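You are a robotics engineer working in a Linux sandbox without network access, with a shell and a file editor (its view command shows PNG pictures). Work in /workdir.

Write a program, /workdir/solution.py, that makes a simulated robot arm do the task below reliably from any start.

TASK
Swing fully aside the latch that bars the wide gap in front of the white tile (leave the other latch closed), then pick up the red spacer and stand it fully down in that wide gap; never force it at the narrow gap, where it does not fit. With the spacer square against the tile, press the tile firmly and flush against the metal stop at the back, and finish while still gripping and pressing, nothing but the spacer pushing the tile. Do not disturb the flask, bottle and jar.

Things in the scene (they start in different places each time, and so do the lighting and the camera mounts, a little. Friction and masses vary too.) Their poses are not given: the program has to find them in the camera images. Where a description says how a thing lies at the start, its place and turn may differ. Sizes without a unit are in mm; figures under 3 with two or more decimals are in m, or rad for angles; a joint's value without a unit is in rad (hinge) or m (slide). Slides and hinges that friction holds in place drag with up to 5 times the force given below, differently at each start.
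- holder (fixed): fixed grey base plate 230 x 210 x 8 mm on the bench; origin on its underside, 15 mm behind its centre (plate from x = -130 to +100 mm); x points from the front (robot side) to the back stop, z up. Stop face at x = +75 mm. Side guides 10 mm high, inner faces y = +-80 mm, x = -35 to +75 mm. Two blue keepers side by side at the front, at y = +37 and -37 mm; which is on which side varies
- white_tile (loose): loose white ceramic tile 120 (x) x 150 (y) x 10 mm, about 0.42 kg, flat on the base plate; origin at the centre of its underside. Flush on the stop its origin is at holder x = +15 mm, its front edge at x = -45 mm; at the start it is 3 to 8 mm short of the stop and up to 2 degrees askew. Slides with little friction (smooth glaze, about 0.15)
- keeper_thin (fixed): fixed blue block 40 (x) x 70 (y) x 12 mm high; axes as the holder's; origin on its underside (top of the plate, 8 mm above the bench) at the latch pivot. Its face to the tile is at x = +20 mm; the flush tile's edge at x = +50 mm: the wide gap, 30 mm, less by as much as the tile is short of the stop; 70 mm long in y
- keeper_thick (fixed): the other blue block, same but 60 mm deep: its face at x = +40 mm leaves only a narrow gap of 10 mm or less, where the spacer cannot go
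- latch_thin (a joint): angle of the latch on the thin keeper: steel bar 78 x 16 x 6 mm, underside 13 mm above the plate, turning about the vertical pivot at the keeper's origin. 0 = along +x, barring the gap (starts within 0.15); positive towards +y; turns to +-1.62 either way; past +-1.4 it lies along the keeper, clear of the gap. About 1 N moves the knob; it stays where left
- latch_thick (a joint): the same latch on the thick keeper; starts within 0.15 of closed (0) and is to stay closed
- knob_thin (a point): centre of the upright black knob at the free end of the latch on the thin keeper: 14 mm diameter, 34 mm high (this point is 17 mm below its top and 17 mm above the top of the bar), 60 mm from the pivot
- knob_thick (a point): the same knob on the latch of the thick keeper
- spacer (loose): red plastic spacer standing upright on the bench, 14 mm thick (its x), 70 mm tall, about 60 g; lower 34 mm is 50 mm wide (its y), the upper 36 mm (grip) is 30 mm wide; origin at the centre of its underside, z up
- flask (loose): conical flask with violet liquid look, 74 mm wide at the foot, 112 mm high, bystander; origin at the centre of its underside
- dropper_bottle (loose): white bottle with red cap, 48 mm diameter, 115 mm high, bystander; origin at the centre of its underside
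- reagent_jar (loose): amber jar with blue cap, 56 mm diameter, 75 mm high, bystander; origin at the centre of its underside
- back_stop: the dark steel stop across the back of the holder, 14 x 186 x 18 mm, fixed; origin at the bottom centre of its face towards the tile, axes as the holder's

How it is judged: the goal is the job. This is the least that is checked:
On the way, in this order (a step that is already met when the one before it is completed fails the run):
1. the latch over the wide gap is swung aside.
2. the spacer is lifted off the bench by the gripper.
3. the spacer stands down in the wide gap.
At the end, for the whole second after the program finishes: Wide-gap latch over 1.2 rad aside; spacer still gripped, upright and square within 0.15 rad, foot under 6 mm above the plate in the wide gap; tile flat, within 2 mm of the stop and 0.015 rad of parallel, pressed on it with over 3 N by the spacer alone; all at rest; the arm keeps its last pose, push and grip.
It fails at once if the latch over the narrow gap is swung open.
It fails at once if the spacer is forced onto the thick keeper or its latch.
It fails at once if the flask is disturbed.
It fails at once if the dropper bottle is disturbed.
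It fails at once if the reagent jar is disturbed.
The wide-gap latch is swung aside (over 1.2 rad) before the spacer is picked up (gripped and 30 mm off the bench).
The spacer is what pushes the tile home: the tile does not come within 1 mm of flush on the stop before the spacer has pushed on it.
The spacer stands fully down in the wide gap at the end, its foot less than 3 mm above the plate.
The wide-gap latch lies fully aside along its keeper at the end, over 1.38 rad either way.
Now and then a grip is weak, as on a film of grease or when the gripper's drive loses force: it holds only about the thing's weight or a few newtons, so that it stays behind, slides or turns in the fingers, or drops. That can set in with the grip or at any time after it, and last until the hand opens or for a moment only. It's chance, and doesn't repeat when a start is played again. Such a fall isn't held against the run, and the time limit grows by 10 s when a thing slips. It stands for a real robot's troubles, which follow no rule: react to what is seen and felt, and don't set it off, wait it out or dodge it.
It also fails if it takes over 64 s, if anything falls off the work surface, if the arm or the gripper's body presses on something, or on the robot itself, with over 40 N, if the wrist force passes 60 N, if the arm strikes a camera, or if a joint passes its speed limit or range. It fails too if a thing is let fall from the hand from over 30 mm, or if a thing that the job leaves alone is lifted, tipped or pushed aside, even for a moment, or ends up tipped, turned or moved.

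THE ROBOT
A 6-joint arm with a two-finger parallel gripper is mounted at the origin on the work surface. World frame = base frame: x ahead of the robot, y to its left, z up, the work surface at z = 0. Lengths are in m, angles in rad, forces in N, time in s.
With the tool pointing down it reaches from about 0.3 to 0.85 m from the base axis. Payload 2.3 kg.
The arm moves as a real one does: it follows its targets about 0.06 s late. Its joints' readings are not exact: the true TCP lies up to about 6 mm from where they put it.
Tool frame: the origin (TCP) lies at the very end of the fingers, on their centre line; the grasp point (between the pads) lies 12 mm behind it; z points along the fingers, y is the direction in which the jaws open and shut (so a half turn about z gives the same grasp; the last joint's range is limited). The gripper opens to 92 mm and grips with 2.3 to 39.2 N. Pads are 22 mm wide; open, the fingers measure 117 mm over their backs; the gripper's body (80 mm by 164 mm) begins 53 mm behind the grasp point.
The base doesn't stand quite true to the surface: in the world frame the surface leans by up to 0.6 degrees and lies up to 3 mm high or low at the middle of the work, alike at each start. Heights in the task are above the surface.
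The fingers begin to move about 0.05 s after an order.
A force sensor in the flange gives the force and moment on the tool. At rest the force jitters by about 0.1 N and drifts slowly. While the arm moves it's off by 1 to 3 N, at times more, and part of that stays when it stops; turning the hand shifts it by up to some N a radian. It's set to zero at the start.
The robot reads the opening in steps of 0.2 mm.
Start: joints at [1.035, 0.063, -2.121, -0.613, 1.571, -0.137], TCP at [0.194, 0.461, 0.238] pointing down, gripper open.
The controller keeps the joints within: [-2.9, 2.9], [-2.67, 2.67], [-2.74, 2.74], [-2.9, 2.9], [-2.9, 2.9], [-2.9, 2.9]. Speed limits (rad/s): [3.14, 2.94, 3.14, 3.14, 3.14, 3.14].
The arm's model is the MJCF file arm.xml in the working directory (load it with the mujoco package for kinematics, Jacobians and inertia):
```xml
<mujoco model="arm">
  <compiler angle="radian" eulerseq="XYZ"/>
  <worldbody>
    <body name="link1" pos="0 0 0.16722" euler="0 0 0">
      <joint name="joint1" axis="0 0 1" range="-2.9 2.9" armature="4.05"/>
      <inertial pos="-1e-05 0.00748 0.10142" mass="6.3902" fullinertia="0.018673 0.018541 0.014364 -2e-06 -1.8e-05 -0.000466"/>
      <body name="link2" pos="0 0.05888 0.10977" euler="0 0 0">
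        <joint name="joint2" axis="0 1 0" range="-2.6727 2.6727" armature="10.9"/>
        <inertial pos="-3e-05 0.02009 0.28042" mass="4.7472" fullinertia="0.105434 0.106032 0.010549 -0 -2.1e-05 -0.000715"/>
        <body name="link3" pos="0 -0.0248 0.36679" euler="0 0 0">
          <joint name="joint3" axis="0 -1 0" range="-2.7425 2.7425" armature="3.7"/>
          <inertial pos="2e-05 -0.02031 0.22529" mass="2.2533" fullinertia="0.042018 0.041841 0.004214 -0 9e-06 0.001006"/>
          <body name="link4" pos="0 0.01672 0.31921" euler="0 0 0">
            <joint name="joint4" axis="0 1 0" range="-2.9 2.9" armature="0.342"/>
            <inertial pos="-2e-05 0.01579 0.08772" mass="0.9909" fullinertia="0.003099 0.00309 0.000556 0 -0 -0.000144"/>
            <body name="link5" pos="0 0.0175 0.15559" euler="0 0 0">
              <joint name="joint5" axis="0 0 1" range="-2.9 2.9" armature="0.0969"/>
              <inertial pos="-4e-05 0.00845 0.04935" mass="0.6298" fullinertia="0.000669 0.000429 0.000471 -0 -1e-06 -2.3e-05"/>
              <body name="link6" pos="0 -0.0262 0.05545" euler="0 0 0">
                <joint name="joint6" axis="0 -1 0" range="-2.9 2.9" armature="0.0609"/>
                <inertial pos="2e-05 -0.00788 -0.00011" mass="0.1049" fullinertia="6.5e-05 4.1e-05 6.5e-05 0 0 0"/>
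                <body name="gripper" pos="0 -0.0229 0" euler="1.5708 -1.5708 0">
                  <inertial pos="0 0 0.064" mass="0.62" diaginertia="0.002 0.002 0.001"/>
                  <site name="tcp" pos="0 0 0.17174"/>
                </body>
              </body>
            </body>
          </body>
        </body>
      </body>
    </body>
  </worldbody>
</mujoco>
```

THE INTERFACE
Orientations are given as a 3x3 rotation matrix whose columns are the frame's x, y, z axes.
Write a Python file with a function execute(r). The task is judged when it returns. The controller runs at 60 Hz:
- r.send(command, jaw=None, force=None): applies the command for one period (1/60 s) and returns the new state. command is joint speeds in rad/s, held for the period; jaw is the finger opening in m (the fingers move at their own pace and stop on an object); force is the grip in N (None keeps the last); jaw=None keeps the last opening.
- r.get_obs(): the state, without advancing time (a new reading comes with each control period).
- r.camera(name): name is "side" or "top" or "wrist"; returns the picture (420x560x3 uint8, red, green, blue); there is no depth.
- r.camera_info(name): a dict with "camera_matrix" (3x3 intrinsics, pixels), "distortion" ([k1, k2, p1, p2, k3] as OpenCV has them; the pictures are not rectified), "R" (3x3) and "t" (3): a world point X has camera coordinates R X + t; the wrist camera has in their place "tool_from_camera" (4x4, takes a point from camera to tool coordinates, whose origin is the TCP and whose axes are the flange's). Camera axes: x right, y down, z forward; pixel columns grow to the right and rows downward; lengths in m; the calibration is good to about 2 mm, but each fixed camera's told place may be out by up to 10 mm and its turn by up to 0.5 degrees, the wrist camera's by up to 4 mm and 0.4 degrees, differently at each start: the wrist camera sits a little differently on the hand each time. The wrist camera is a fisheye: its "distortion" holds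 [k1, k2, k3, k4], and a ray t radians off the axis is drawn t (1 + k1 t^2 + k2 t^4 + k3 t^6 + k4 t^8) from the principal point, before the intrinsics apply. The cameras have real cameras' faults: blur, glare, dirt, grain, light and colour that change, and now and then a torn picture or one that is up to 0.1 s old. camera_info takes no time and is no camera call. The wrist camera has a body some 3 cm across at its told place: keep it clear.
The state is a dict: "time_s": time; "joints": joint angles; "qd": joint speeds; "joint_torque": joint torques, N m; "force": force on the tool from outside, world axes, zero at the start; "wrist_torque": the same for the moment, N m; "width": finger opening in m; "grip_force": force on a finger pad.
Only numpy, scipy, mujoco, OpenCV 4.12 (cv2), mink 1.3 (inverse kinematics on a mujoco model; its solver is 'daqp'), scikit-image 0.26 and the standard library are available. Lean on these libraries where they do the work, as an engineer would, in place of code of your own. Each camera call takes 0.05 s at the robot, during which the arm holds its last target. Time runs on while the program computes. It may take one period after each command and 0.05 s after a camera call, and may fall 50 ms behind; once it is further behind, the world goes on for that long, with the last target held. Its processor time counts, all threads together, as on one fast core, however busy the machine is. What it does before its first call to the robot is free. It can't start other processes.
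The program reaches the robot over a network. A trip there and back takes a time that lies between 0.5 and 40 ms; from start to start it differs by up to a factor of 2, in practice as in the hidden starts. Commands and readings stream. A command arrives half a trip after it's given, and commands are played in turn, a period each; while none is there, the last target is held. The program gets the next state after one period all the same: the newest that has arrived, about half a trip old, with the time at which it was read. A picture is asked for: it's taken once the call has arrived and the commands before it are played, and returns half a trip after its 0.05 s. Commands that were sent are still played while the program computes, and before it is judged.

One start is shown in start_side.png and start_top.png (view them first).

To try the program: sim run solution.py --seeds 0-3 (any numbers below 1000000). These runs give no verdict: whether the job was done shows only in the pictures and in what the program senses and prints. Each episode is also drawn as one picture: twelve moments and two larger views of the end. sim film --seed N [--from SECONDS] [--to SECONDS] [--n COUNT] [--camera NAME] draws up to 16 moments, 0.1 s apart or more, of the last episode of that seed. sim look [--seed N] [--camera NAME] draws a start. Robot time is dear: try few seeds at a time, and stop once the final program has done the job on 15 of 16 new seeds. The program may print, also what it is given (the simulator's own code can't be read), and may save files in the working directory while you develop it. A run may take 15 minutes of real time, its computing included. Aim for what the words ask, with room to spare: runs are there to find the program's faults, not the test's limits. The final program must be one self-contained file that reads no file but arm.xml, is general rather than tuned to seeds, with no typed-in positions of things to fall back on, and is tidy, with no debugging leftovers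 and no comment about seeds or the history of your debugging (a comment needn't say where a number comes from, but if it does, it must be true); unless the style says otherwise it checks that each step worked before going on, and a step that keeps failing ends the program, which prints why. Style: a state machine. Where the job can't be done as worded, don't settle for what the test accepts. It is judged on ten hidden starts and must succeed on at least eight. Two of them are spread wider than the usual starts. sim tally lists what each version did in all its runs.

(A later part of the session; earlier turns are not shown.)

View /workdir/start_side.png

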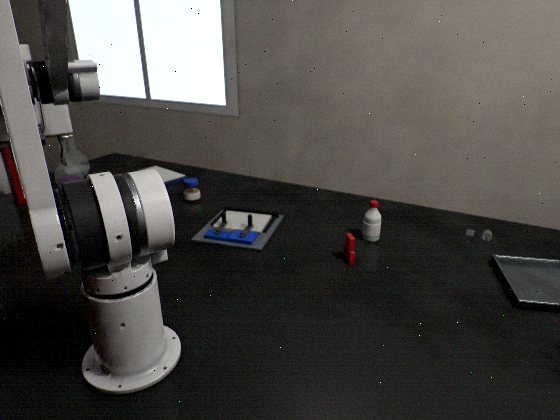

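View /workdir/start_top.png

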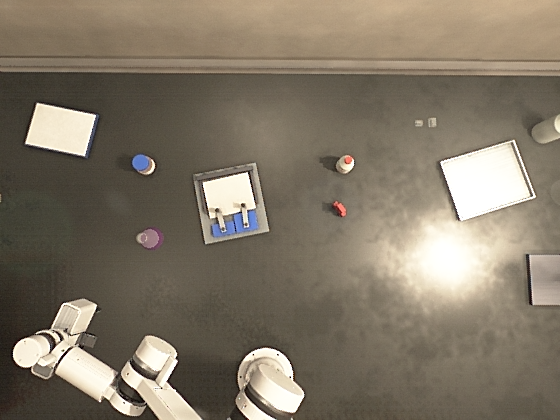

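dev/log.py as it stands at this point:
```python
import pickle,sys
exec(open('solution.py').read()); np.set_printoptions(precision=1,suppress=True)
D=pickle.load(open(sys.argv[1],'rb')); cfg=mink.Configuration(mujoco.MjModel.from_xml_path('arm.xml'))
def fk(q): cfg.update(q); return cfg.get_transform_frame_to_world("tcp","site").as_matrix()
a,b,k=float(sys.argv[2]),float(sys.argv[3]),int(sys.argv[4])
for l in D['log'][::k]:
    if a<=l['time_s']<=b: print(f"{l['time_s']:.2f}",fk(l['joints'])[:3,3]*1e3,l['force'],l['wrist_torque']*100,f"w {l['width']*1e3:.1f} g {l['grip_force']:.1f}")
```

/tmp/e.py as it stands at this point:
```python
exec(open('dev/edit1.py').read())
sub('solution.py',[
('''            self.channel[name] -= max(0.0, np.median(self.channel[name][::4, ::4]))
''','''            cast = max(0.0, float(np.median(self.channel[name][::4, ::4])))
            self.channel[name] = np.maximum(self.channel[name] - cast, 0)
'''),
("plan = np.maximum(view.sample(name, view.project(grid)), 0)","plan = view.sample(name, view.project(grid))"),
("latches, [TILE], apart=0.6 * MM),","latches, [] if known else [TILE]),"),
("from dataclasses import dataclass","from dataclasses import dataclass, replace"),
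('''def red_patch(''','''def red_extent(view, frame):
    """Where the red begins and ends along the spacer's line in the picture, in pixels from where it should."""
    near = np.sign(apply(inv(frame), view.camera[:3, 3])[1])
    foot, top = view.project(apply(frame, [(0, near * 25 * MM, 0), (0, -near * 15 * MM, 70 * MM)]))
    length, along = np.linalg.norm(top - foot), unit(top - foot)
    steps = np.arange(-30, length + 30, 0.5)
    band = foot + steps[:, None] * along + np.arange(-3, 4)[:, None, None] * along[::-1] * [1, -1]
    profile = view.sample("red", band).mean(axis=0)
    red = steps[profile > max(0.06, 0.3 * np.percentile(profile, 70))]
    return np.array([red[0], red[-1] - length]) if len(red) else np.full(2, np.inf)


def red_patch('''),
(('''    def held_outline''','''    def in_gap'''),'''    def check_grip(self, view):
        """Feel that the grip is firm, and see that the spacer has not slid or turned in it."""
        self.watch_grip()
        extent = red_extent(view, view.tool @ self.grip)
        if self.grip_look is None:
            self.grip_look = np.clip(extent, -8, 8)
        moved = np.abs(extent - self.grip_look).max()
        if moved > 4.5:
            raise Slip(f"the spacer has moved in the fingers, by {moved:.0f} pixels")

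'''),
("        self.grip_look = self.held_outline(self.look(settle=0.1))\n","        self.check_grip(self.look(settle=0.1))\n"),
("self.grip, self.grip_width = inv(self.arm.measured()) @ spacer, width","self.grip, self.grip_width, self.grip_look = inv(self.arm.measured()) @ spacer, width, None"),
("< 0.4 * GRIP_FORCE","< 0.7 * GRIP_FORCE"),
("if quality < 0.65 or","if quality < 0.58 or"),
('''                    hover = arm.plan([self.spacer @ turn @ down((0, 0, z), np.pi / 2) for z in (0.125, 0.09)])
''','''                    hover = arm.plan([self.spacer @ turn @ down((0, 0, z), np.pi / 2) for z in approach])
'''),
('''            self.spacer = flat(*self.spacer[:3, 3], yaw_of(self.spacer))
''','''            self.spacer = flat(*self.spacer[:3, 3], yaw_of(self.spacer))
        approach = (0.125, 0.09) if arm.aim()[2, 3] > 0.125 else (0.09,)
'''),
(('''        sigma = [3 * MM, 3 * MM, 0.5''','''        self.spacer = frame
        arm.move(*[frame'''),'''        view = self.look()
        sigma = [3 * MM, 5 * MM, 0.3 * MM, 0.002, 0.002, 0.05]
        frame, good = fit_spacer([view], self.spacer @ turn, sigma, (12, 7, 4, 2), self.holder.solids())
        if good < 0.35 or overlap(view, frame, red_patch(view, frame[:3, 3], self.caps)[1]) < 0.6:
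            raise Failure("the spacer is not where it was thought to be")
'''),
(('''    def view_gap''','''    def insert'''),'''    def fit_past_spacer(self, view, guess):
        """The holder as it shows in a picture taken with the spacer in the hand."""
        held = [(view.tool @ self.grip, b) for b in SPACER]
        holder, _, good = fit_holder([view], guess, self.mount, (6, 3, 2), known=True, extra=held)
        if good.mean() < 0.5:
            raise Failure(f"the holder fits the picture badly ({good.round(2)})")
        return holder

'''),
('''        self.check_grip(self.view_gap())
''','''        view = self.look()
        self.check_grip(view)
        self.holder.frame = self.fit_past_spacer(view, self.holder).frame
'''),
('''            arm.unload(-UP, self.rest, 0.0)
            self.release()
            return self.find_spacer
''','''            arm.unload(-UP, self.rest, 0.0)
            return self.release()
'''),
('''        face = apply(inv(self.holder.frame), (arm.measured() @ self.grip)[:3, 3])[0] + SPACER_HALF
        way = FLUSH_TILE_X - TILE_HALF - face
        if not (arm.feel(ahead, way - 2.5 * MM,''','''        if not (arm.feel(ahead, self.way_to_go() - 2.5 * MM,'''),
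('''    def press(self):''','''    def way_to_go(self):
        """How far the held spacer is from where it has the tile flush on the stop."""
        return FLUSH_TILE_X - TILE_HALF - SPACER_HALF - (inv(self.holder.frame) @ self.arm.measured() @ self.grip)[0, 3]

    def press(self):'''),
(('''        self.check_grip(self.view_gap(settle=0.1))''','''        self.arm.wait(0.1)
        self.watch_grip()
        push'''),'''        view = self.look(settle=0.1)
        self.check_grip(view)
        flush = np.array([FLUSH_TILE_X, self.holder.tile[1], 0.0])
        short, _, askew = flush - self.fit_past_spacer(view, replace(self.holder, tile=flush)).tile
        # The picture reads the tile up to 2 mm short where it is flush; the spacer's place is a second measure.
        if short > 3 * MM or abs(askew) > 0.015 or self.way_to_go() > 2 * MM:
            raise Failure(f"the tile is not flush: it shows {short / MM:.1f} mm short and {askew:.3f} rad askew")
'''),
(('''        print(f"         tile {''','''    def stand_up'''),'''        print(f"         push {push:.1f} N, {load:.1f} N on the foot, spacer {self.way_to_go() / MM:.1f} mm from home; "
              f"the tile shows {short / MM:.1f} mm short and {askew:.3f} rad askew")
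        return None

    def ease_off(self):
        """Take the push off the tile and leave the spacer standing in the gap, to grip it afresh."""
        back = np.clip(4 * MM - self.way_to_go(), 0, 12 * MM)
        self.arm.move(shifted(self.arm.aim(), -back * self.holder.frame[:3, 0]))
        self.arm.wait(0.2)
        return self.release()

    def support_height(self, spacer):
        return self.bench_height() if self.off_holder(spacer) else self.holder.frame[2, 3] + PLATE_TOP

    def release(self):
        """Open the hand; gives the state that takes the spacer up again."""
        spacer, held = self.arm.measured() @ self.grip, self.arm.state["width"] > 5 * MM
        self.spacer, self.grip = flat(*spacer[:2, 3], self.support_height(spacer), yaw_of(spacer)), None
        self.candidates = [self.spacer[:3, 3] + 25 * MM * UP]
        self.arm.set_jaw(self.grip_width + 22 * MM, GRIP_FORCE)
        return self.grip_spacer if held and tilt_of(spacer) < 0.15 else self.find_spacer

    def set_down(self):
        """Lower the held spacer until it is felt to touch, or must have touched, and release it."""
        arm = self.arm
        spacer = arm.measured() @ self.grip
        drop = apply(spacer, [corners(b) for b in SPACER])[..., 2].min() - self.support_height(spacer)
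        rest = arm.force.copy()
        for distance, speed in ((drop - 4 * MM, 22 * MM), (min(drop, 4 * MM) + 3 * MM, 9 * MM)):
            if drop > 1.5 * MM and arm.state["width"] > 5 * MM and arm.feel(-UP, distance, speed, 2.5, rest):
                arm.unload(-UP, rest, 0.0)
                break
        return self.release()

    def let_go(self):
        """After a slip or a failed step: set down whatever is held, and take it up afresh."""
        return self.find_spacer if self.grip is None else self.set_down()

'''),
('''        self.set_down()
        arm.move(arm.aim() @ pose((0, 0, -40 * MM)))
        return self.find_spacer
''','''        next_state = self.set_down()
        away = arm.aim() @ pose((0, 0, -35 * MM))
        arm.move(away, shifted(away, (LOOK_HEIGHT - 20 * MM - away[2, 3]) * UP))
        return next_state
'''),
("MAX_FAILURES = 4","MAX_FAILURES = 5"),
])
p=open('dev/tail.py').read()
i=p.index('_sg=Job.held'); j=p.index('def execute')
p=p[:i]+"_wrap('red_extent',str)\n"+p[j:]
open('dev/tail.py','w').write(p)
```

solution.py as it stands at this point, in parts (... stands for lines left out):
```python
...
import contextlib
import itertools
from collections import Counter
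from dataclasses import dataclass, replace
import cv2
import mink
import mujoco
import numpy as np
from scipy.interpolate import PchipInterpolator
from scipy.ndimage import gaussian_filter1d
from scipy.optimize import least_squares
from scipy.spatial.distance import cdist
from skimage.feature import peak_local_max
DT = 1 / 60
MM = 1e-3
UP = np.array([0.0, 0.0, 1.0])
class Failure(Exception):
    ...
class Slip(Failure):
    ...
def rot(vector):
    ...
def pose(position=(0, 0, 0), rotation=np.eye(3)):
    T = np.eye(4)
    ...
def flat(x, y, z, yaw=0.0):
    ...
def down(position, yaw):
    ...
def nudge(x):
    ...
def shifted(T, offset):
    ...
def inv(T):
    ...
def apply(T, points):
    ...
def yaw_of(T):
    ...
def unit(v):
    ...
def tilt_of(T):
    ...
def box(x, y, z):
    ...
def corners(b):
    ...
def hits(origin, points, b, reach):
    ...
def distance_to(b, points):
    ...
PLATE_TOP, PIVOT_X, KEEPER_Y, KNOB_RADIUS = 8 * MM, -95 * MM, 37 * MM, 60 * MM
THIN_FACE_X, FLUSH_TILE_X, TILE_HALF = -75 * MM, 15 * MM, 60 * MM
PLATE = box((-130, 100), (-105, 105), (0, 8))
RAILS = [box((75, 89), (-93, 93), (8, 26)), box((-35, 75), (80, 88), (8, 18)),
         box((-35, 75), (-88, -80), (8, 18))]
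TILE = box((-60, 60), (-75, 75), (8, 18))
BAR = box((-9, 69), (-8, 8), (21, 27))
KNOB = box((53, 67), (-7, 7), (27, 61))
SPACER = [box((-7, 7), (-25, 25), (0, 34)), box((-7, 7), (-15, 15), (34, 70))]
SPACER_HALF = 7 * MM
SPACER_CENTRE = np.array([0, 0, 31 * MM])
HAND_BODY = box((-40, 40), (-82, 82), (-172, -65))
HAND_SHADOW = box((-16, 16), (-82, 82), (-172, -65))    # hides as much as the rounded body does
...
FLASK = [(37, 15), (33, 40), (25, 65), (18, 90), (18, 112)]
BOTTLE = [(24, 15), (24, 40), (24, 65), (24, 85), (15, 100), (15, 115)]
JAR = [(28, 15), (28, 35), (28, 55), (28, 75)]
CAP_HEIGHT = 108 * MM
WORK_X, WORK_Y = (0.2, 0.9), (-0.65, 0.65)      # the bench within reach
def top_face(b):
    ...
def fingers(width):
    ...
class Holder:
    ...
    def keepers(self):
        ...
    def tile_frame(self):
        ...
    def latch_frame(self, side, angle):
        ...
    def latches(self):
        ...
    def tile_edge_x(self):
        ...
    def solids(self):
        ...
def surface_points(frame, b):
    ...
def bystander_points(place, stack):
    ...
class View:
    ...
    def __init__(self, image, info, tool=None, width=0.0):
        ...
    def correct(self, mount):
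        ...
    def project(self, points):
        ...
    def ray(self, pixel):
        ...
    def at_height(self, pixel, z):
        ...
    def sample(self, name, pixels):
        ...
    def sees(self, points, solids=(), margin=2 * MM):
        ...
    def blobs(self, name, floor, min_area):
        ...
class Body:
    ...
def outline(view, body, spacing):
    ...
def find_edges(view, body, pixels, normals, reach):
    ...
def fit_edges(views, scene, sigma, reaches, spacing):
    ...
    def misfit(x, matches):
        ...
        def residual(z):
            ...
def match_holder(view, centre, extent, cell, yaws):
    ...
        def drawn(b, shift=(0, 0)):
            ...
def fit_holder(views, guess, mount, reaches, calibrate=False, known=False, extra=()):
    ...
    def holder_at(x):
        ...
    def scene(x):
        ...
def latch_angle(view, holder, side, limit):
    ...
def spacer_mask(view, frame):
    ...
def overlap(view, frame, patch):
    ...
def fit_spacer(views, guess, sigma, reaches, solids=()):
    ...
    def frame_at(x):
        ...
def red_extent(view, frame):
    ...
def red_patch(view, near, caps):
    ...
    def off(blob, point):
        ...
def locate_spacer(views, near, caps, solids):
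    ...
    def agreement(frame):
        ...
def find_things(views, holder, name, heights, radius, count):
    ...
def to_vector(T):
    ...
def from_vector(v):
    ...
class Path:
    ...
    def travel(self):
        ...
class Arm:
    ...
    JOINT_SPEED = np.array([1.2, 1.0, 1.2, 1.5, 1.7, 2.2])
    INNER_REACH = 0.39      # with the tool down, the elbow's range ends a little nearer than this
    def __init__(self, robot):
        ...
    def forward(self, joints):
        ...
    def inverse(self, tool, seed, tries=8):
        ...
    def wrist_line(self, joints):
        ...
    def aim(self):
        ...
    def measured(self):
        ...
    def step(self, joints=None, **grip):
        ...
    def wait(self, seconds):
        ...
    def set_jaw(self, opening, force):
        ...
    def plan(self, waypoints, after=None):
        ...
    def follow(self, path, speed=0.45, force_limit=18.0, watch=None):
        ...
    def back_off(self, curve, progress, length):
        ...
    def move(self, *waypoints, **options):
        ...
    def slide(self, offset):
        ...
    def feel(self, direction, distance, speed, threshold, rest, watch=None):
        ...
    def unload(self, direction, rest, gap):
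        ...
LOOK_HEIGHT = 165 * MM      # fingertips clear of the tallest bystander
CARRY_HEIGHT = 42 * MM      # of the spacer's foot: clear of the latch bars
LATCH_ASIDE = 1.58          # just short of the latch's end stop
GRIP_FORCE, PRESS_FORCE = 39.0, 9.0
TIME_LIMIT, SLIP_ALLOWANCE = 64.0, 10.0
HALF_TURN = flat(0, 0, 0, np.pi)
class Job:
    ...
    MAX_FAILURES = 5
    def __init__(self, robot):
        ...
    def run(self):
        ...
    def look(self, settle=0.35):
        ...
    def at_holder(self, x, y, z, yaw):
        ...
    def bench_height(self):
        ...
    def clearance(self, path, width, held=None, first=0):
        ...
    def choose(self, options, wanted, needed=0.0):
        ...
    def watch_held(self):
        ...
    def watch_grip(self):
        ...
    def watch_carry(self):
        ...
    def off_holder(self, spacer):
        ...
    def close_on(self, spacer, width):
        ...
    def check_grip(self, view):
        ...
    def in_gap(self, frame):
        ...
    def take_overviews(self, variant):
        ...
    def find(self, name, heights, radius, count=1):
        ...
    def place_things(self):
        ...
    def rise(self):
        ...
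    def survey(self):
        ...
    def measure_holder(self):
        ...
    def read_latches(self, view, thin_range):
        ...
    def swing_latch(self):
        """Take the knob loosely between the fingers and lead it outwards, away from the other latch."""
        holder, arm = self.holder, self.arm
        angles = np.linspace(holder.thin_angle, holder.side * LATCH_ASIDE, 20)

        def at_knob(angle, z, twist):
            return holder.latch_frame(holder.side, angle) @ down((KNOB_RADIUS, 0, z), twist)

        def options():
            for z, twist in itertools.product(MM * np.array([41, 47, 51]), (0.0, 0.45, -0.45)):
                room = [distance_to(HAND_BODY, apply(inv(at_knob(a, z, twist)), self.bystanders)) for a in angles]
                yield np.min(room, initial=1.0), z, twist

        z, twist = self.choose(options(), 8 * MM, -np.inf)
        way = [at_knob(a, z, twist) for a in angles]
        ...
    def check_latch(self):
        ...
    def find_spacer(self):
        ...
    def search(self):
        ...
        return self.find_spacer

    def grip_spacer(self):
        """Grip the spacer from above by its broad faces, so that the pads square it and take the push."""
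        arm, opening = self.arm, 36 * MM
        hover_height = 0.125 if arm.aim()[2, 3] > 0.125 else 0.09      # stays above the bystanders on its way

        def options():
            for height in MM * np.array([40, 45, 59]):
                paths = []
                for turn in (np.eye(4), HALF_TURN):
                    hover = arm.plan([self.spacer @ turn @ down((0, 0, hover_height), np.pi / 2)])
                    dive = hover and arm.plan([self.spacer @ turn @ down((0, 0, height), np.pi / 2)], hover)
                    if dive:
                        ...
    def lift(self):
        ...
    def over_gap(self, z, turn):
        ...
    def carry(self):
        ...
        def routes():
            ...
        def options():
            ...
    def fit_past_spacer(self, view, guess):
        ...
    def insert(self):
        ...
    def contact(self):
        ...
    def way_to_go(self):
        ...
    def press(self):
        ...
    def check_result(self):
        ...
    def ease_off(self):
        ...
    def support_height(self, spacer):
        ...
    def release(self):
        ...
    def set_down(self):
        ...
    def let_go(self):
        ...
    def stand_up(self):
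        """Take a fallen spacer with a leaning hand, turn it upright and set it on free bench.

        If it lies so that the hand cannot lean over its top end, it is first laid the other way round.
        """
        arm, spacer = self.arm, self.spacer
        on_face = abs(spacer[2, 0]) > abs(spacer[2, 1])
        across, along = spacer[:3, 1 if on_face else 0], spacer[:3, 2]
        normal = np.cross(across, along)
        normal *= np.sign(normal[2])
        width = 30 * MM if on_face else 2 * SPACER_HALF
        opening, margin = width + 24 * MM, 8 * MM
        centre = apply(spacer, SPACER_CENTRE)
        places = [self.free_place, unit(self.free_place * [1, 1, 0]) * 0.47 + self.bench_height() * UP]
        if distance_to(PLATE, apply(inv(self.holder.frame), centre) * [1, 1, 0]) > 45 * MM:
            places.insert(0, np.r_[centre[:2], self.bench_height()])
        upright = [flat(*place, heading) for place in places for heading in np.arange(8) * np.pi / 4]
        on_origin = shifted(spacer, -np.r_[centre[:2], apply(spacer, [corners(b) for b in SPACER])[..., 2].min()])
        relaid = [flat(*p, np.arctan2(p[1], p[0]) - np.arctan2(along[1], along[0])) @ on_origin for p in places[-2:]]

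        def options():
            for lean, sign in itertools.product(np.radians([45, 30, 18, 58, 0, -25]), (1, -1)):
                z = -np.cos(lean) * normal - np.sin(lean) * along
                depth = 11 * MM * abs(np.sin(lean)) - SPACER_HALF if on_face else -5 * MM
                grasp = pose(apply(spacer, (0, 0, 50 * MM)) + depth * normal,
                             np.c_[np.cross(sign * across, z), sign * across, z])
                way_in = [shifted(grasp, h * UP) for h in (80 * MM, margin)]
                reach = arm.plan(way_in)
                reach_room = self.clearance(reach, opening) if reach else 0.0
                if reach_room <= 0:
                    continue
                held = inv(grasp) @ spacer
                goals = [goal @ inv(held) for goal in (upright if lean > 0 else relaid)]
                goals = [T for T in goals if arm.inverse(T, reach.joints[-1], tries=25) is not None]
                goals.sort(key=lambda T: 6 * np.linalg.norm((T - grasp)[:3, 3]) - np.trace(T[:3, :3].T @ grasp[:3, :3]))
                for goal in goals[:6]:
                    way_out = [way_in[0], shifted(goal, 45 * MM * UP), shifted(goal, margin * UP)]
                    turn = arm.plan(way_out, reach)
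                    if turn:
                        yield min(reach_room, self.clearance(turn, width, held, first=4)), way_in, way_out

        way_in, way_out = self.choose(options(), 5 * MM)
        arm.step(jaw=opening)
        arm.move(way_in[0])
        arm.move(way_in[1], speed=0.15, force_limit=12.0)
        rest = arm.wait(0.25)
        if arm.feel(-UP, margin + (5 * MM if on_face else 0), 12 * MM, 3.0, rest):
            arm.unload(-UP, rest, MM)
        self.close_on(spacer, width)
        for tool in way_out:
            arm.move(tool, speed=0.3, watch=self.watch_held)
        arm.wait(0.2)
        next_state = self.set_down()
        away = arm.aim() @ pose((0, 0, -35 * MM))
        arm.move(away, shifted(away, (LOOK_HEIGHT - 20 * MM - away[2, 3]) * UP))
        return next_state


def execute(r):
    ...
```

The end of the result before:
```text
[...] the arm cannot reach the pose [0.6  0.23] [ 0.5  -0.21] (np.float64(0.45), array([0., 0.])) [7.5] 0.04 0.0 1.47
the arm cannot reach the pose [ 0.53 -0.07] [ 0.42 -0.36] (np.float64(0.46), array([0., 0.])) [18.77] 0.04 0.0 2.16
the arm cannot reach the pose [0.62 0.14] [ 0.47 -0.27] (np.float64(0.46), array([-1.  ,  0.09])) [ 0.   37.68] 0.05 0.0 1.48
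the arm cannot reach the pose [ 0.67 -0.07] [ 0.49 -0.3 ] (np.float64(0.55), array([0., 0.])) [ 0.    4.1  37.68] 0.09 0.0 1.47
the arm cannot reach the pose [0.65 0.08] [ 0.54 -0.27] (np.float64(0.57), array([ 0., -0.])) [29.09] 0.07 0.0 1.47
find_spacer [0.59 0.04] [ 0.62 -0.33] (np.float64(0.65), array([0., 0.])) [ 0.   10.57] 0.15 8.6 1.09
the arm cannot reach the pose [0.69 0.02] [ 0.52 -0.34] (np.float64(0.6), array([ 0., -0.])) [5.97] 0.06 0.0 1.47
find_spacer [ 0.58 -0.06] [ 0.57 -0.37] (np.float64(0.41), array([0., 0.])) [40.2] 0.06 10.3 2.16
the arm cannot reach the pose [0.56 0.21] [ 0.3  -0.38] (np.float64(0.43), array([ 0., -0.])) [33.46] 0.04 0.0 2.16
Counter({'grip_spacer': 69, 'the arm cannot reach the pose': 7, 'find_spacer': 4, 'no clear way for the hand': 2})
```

```bash
cd /workdir; python - <<'E'
exec(open('dev/edit1.py').read())
sub('solution.py',[
('''                    if turn:
                        yield''','''                    if turn and arm.plan([shifted(goal, -margin * UP)] + retreat(goal), turn):
                        yield'''),
('''        def options():
            for lean, sign''','''        def retreat(tool):
            away = tool @ pose((0, 0, -20 * MM))
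            return [away, shifted(away, (LOOK_HEIGHT - 20 * MM - away[2, 3]) * UP)]

        def options():
            for lean, sign'''),
('''        away = arm.aim() @ pose((0, 0, -35 * MM))
        arm.move(away, shifted(away, (LOOK_HEIGHT - 20 * MM - away[2, 3]) * UP))
''','''        arm.move(*retreat(arm.aim()))
'''),
])
E
OMP_NUM_THREADS=1 python dev/plantest.py stand 0; (cat solution.py dev/tail.py dev/drop.py; echo "DROP=(0.5,1.8)") > dev/rund.py; sim run dev/rund.py --seeds 23,12,37 | grep -v -e match_holder -e find_things -e fit_holder
```

```text
no clear way for the hand [0.49 0.16] [ 0.51 -0.26] (np.float64(0.4), array([-0.99,  0.12])) [] 0.04 0.0 1.11
find_spacer [ 0.68 -0.08] [ 0.45 -0.32] (np.float64(0.56), array([0., 0.])) [  0.65 -99.67   0.55   0.55   2.96   2.96] 0.82 9.8 2.16
no clear way for the hand [0.53 0.1 ] [ 0.31 -0.38] (np.float64(0.36), array([-0.89,  0.46])) [] 0.03 0.0 1.12
find_spacer [0.52 0.23] [ 0.31 -0.32] (np.float64(0.34), array([0., 0.])) [54.65] 0.05 9.7 2.13
the arm cannot reach the pose [0.62 0.14] [ 0.47 -0.27] (np.float64(0.46), array([-1.  ,  0.09])) [ 0.   37.68] 0.05 0.0 1.48
find_spacer [0.59 0.04] [ 0.62 -0.33] (np.float64(0.65), array([0., 0.])) [ 0.   10.57] 0.13 8.6 1.09
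find_spacer [ 0.58 -0.06] [ 0.57 -0.37] (np.float64(0.41), array([0., 0.])) [40.2] 0.05 10.3 2.16
Counter({'grip_spacer': 75, 'find_spacer': 4, 'no clear way for the hand': 2, 'the arm cannot reach the pose': 1})
seed 23: stopped at 64.00 s: out of time (64.0 s, 1.52 s of it while the program computed)
  peaks (forces smoothed over 0.04 s; joint_speed as a share of its limit): {'wrist_N': 14.87, 'joint_speed': 0.68}
  printed:
      0.0 s  survey
      3.8 s  measure_holder
      7.9 s  swing_latch
                . clearances [211.18]
     13.7 s  check_latch
     15.1 s  find_spacer
                . fit_spacer good 0.97
                . locate_spacer [ 489.6  -324.21    9.97] yaw 0.60 tilt 0.01 q 0.95
     18.6 s  grip_spacer
                . clearances [74.17]
                . fit_spacer good 1.00
                . red_extent [-1.   -1.39]
     21.9 s  lift
                . red_extent [-1.   -1.39]
     22.9 s  carry
                . clearances [38.02]
             failed: the grip has gone weak
     23.9 s  let_go
     24.6 s  grip_spacer
                . clearances [61.59]
                . fit_spacer good 0.06
             failed: the spacer is not where it was thought to be
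     25.4 s  let_go
     25.4 s  find_spacer
                . fit_spacer good 0.33
                . fit_spacer good 0.99
                . locate_spacer [ 451.62 -165.     18.56] yaw -0.24 tilt 1.56 q 0.98
     28.6 s  stand_up
                . clearances [14.84]
             failed: the spacer has left the fingers
     33.0 s  let_go
     33.6 s  find_spacer
                . fit_spacer good 0.22
                . fit_spacer good 0.98
                . locate_spacer [ 451.64 -162.27   19.16] yaw -0.61 tilt 1.61 q 0.97
     37.1 s  stand_up
                . clearances [7.9]
             failed: the spacer has left the fingers
     40.3 s  let_go
     41.0 s  find_spacer
                . fit_spacer good 0.24
                . fit_spacer good 0.97
                . locate_spacer [ 451.47 -162.15   18.59] yaw -0.39 tilt 1.60 q 0.97
     44.4 s  stand_up
                . clearances [9.26]
     54.5 s  grip_spacer
                . clearances [51.34]
                . fit_spacer good 0.67
                . red_extent [-1.5  -2.37]
     58.4 s  lift
                . red_extent [-1.5  -2.37]
     59.4 s  carry
                . clearances [37.7]
                . red_extent [-0.5  -2.87]
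     62.0 s  insert
                . red_extent [ 0.   -2.87]
seed 12: ran (59.13 s, 1.29 s of it while the program computed)
  peaks (forces smoothed over 0.04 s; joint_speed as a share of its limit): {'wrist_N': 9.21, 'joint_speed': 0.68}
  printed:
      0.0 s  survey
      3.8 s  measure_holder
      8.0 s  swing_latch
                . clearances [132.77]
     13.7 s  check_latch
     15.1 s  find_spacer
                . fit_spacer good 1.00
                . locate_spacer [ 480.56 -416.      7.96] yaw 1.82 tilt 0.03 q 0.96
     19.1 s  grip_spacer
                . clearances [105.]
                . fit_spacer good 1.00
                . red_extent [-0.5  -1.55]
     22.4 s  lift
                . red_extent [-0.5  -1.55]
     23.5 s  carry
                . clearances [41.79]
             failed: the grip has gone weak
     24.9 s  let_go
     25.5 s  grip_spacer
                . clearances [105.]
                . fit_spacer good 0.14
             failed: the spacer is not where it was thought to be
     26.3 s  let_go
     26.3 s  find_spacer
                . fit_spacer good 0.70
                . fit_spacer good 1.00
                . locate_spacer [ 419.12 -209.92   16.44] yaw -1.29 tilt 1.59 q 0.98
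     29.6 s  stand_up
                . clearances [37.69]
     41.8 s  grip_spacer
                . clearances [105.]
                . fit_spacer good 0.94
                . red_extent [-1.5  -2.41]
     46.2 s  lift
                . red_extent [-0.5  -2.41]
     47.3 s  carry
                . clearances [29.7]
                . red_extent [-1.   -3.91]
     50.3 s  insert
                . red_extent [ 0.   -3.41]
     53.6 s  press
     56.5 s  check_result
                . red_extent [ 0.   -3.41]
             push 8.9 N, 3.5 N on the foot, spacer -0.4 mm from home; the tile shows 0.4 mm short and 0.001 rad askew
    Done: the spacer presses the tile flush against the stop.
    after 1 s [9.  3.3] 0.013816 38.970032930374146
    data/r_2150650.pkl
seed 37: ran (39.15 s, 1.14 s of it while the program computed)
  peaks (forces smoothed over 0.04 s; joint_speed as a share of its limit): {'wrist_N': 8.08, 'joint_speed': 0.68}
  printed:
      0.0 s  survey
      3.8 s  measure_holder
      7.6 s  swing_latch
                . clearances [216.07]
     13.0 s  check_latch
     14.4 s  find_spacer
                . fit_spacer good 0.99
                . locate_spacer [ 463.15 -436.92    3.59] yaw 0.90 tilt 0.01 q 0.96
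     17.9 s  grip_spacer
                . clearances [105.]
                . fit_spacer good 0.91
                . red_extent [-1.5   0.31]
     21.2 s  lift
                . red_extent [0.   0.31]
     22.2 s  carry
                . clearances [42.63]
             failed: the grip has gone weak
     24.2 s  let_go
     25.0 s  grip_spacer
                . clearances [29.17]
                . fit_spacer good 0.91
                . red_extent [-1.5  -2.96]
     27.4 s  lift
                . red_extent [-1.   -2.96]
     28.4 s  carry
                . clearances [inf]
                . red_extent [-1.5  -2.96]
     30.2 s  insert
                . red_extent [-0.5  -3.46]
     33.2 s  press
     36.5 s  check_result
                . red_extent [ 0.   -2.96]
             push 8.8 N, 1.9 N on the foot, spacer -0.7 mm from home; the tile shows 0.6 mm short and 0.001 rad askew
    Done: the spacer presses the tile flush against the stop.
    after 1 s [8.9 2. ] 0.013973 38.80210876464844
    data/r_2150584.pkl
seed 12 drawn, picture: /workdir/pics/film_22_12.png
seed 23 drawn, picture: /workdir/pics/film_22_23.png
seed 37 drawn, picture: /workdir/pics/film_22_37.png
3 run
```

```bash
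cd /workdir; sim film --seed 23 --from 30.6 --to 33.6 --n 16 --camera wrist; python dev/log.py data/r_2150650.pkl 31.5 41.8 14
```

```text
picture: /workdir/pics/part_1_23.png
31.61 [ 389.5 -168.9   92.6] [0.9 0.9 0.7] [14.6 20.9 -0.7] w 54.0 g 0.0
31.84 [ 391.2 -169.8   93.4] [1.1 1.2 0.6] [12.2 18.8 -1.1] w 54.0 g 0.0
32.08 [ 391.  -169.7   65.1] [1.6 1.1 0.7] [16.5 22.2 -2.3] w 54.0 g 0.0
32.31 [ 390.3 -169.4   32.1] [1.  1.2 0.3] [14.5 21.9 -0.9] w 54.0 g 0.0
32.54 [ 390.5 -169.5   22. ] [ 1.4  1.7 -0.3] [13.4 23.4 -2.2] w 54.0 g 0.0
32.77 [ 391.3 -169.8   24.1] [ 0.9  1.2 -0. ] [13.9 21.7 -1.9] w 54.0 g 0.0
33.01 [ 390.2 -169.4   21. ] [1.  1.  0.1] [16.7 20.1 -2. ] w 54.0 g 0.0
33.24 [ 390.4 -169.4   17.6] [0.9 1.  0.1] [15.1 20.6 -1.4] w 54.0 g 0.0
33.48 [ 390.5 -169.5   14.9] [1.1 1.1 0.3] [15.5 19.9 -1.6] w 54.0 g 0.0
33.71 [ 390.5 -169.5   12.1] [ 1.5  1.3 -0.2] [13.5 21.2 -1.1] w 54.0 g 0.0
33.94 [ 390.4 -169.5    9.4] [1.4 1.  0.4] [15.8 20.8 -1. ] w 52.4 g 0.0
34.17 [ 390.4 -169.4    9.3] [1.3 1.1 0.1] [16.9 19.1 -0.6] w 29.7 g 39.0
34.41 [ 390.6 -169.5   14.2] [ 1.   1.1 -1.4] [20.1 26.  -1.2] w 29.7 g 39.0
34.64 [ 390.3 -169.4   47.2] [ 1.6  1.3 -0.8] [15.5 27.1 -2.6] w 29.7 g 39.0
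34.88 [ 390.8 -169.6   83. ] [ 1.4  0.8 -0.6] [16.5 24.4 -1.2] w 29.7 g 39.0
35.11 [ 391.3 -169.9   98. ] [ 1.1  0.8 -0.8] [14.9 24.6 -1.7] w 29.7 g 39.0
35.34 [ 390.2 -168.6   92. ] [ 1.1  1.2 -0.5] [18.9 23.3 -0.2] w 29.7 g 39.0
35.58 [ 391.  -169.4   93.9] [ 1.1  2.1 -0.8] [13.8 22.8  0.2] w 29.7 g 39.0
35.81 [ 391.1 -169.8   94.1] [ 1.6  1.1 -0.8] [12.4 20.3 -0.5] w 29.7 g 39.0
36.04 [ 390.9 -170.2   94.6] [ 1.   1.9 -0.6] [ 8.6 15.4  1.4] w 29.7 g 39.0
36.27 [ 390.8 -170.7   95.2] [ 1.5  1.9 -1.2] [ 3.5 13.3  3.2] w 29.7 g 39.0
36.51 [ 391.8 -171.9   96.3] [ 0.6  1.6 -1.3] [0.5 8.  2.4] w 29.7 g 39.0
36.74 [ 392.8 -173.1   97.6] [ 1.7  2.1 -0.5] [-7.1  1.4  5.4] w 29.7 g 39.0
36.98 [ 393.9 -174.6   98.5] [ 0.5  2.4 -0.2] [-14.9  -8.8   7.6] w 29.7 g 39.0
37.21 [ 395.6 -176.7  100.7] [ 1.   2.  -0.5] [-21.9 -15.7   8.3] w 29.7 g 39.0
37.44 [ 396.7 -178.4  101. ] [1.  1.6 0.5] [-29.7 -26.   10.6] w 29.7 g 39.0
37.67 [ 398.  -180.2  101.6] [0.5 1.8 0.4] [-35.2 -32.2   9.3] w 29.7 g 39.0
37.91 [ 399.1 -181.7  102. ] [ 1.   1.7 -0.8] [-39.2 -37.2  11.6] w 29.7 g 39.0
38.14 [ 399.8 -182.7  102.2] [0.7 2.7 0.2] [-41.2 -41.5  11.3] w 29.7 g 39.0
38.38 [ 400.2 -183.3  102.5] [0.9 2.2 0.6] [-42.5 -43.5  11. ] w 29.7 g 39.0
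38.61 [ 400.5 -183.8  102.9] [0.6 1.6 0.6] [-42.4 -42.   10.1] w 29.7 g 39.0
38.84 [ 400.9 -184.2   88.7] [0.4 0.5 0.7] [-42.4 -46.5   7.6] w 29.7 g 39.0
39.08 [ 399.6 -183.4   67.8] [ 0.8  1.3 -0.4] [-44.5 -45.6  10.1] w 29.7 g 39.0
39.31 [ 400.2 -183.8   65.8] [1.1 1.2 1.1] [-43.8 -45.1   9. ] w 29.7 g 39.0
39.54 [ 401.2 -184.5   65.5] [0.5 1.8 0.5] [-42.4 -44.6  11.2] w 29.7 g 39.0
39.77 [ 400.5 -184.    61.3] [0.6 1.1 0.6] [-43.3 -44.1  10.1] w 29.7 g 39.0
40.01 [ 400.8 -184.2   59.5] [0.9 1.5 0.6] [-42.2 -44.6   9. ] w 29.7 g 39.0
40.24 [ 400.6 -184.1   57.2] [0.3 1.7 0.8] [-43.2 -46.    8.8] w 29.7 g 39.0
40.48 [ 400.6 -184.1   55.2] [0.5 0.9 0.3] [-42.1 -42.9   6.9] w 29.7 g 39.0
40.71 [ 400.5 -184.    54.7] [0.7 1.2 1.4] [-36.3 -39.9   7.5] w 49.0 g 0.0
40.94 [ 400.5 -184.    54.7] [0.7 1.4 1.4] [-36.9 -39.6   7.5] w 52.0 g 0.0
41.17 [ 405.7 -189.    59.6] [0.4 2.1 0.4] [-36.4 -35.4  12.1] w 52.0 g 0.0
41.41 [ 412.6 -196.2   85.2] [0.4 2.7 0.3] [-38.8 -36.8  10.2] w 52.0 g 0.0
41.64 [ 413.9 -197.2  130.5] [1.  1.8 0.9] [-35.1 -32.4  10.7] w 52.0 g 0.0
```

View /workdir/pics/part_1_23.png

```bash
cd /workdir; sim film --seed 12 --from 31.5 --to 42 --n 12 --camera side
```

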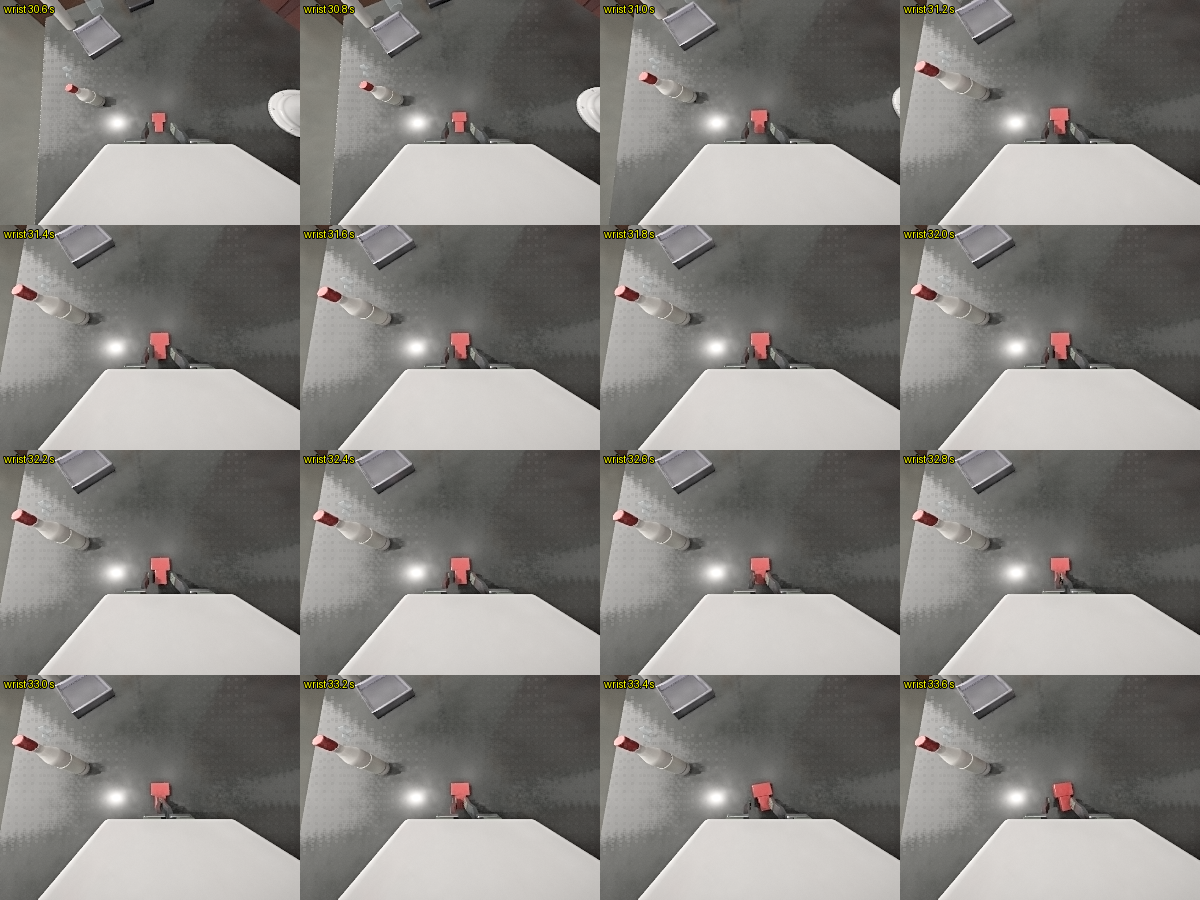

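```text
picture: /workdir/pics/part_2_12.png
```

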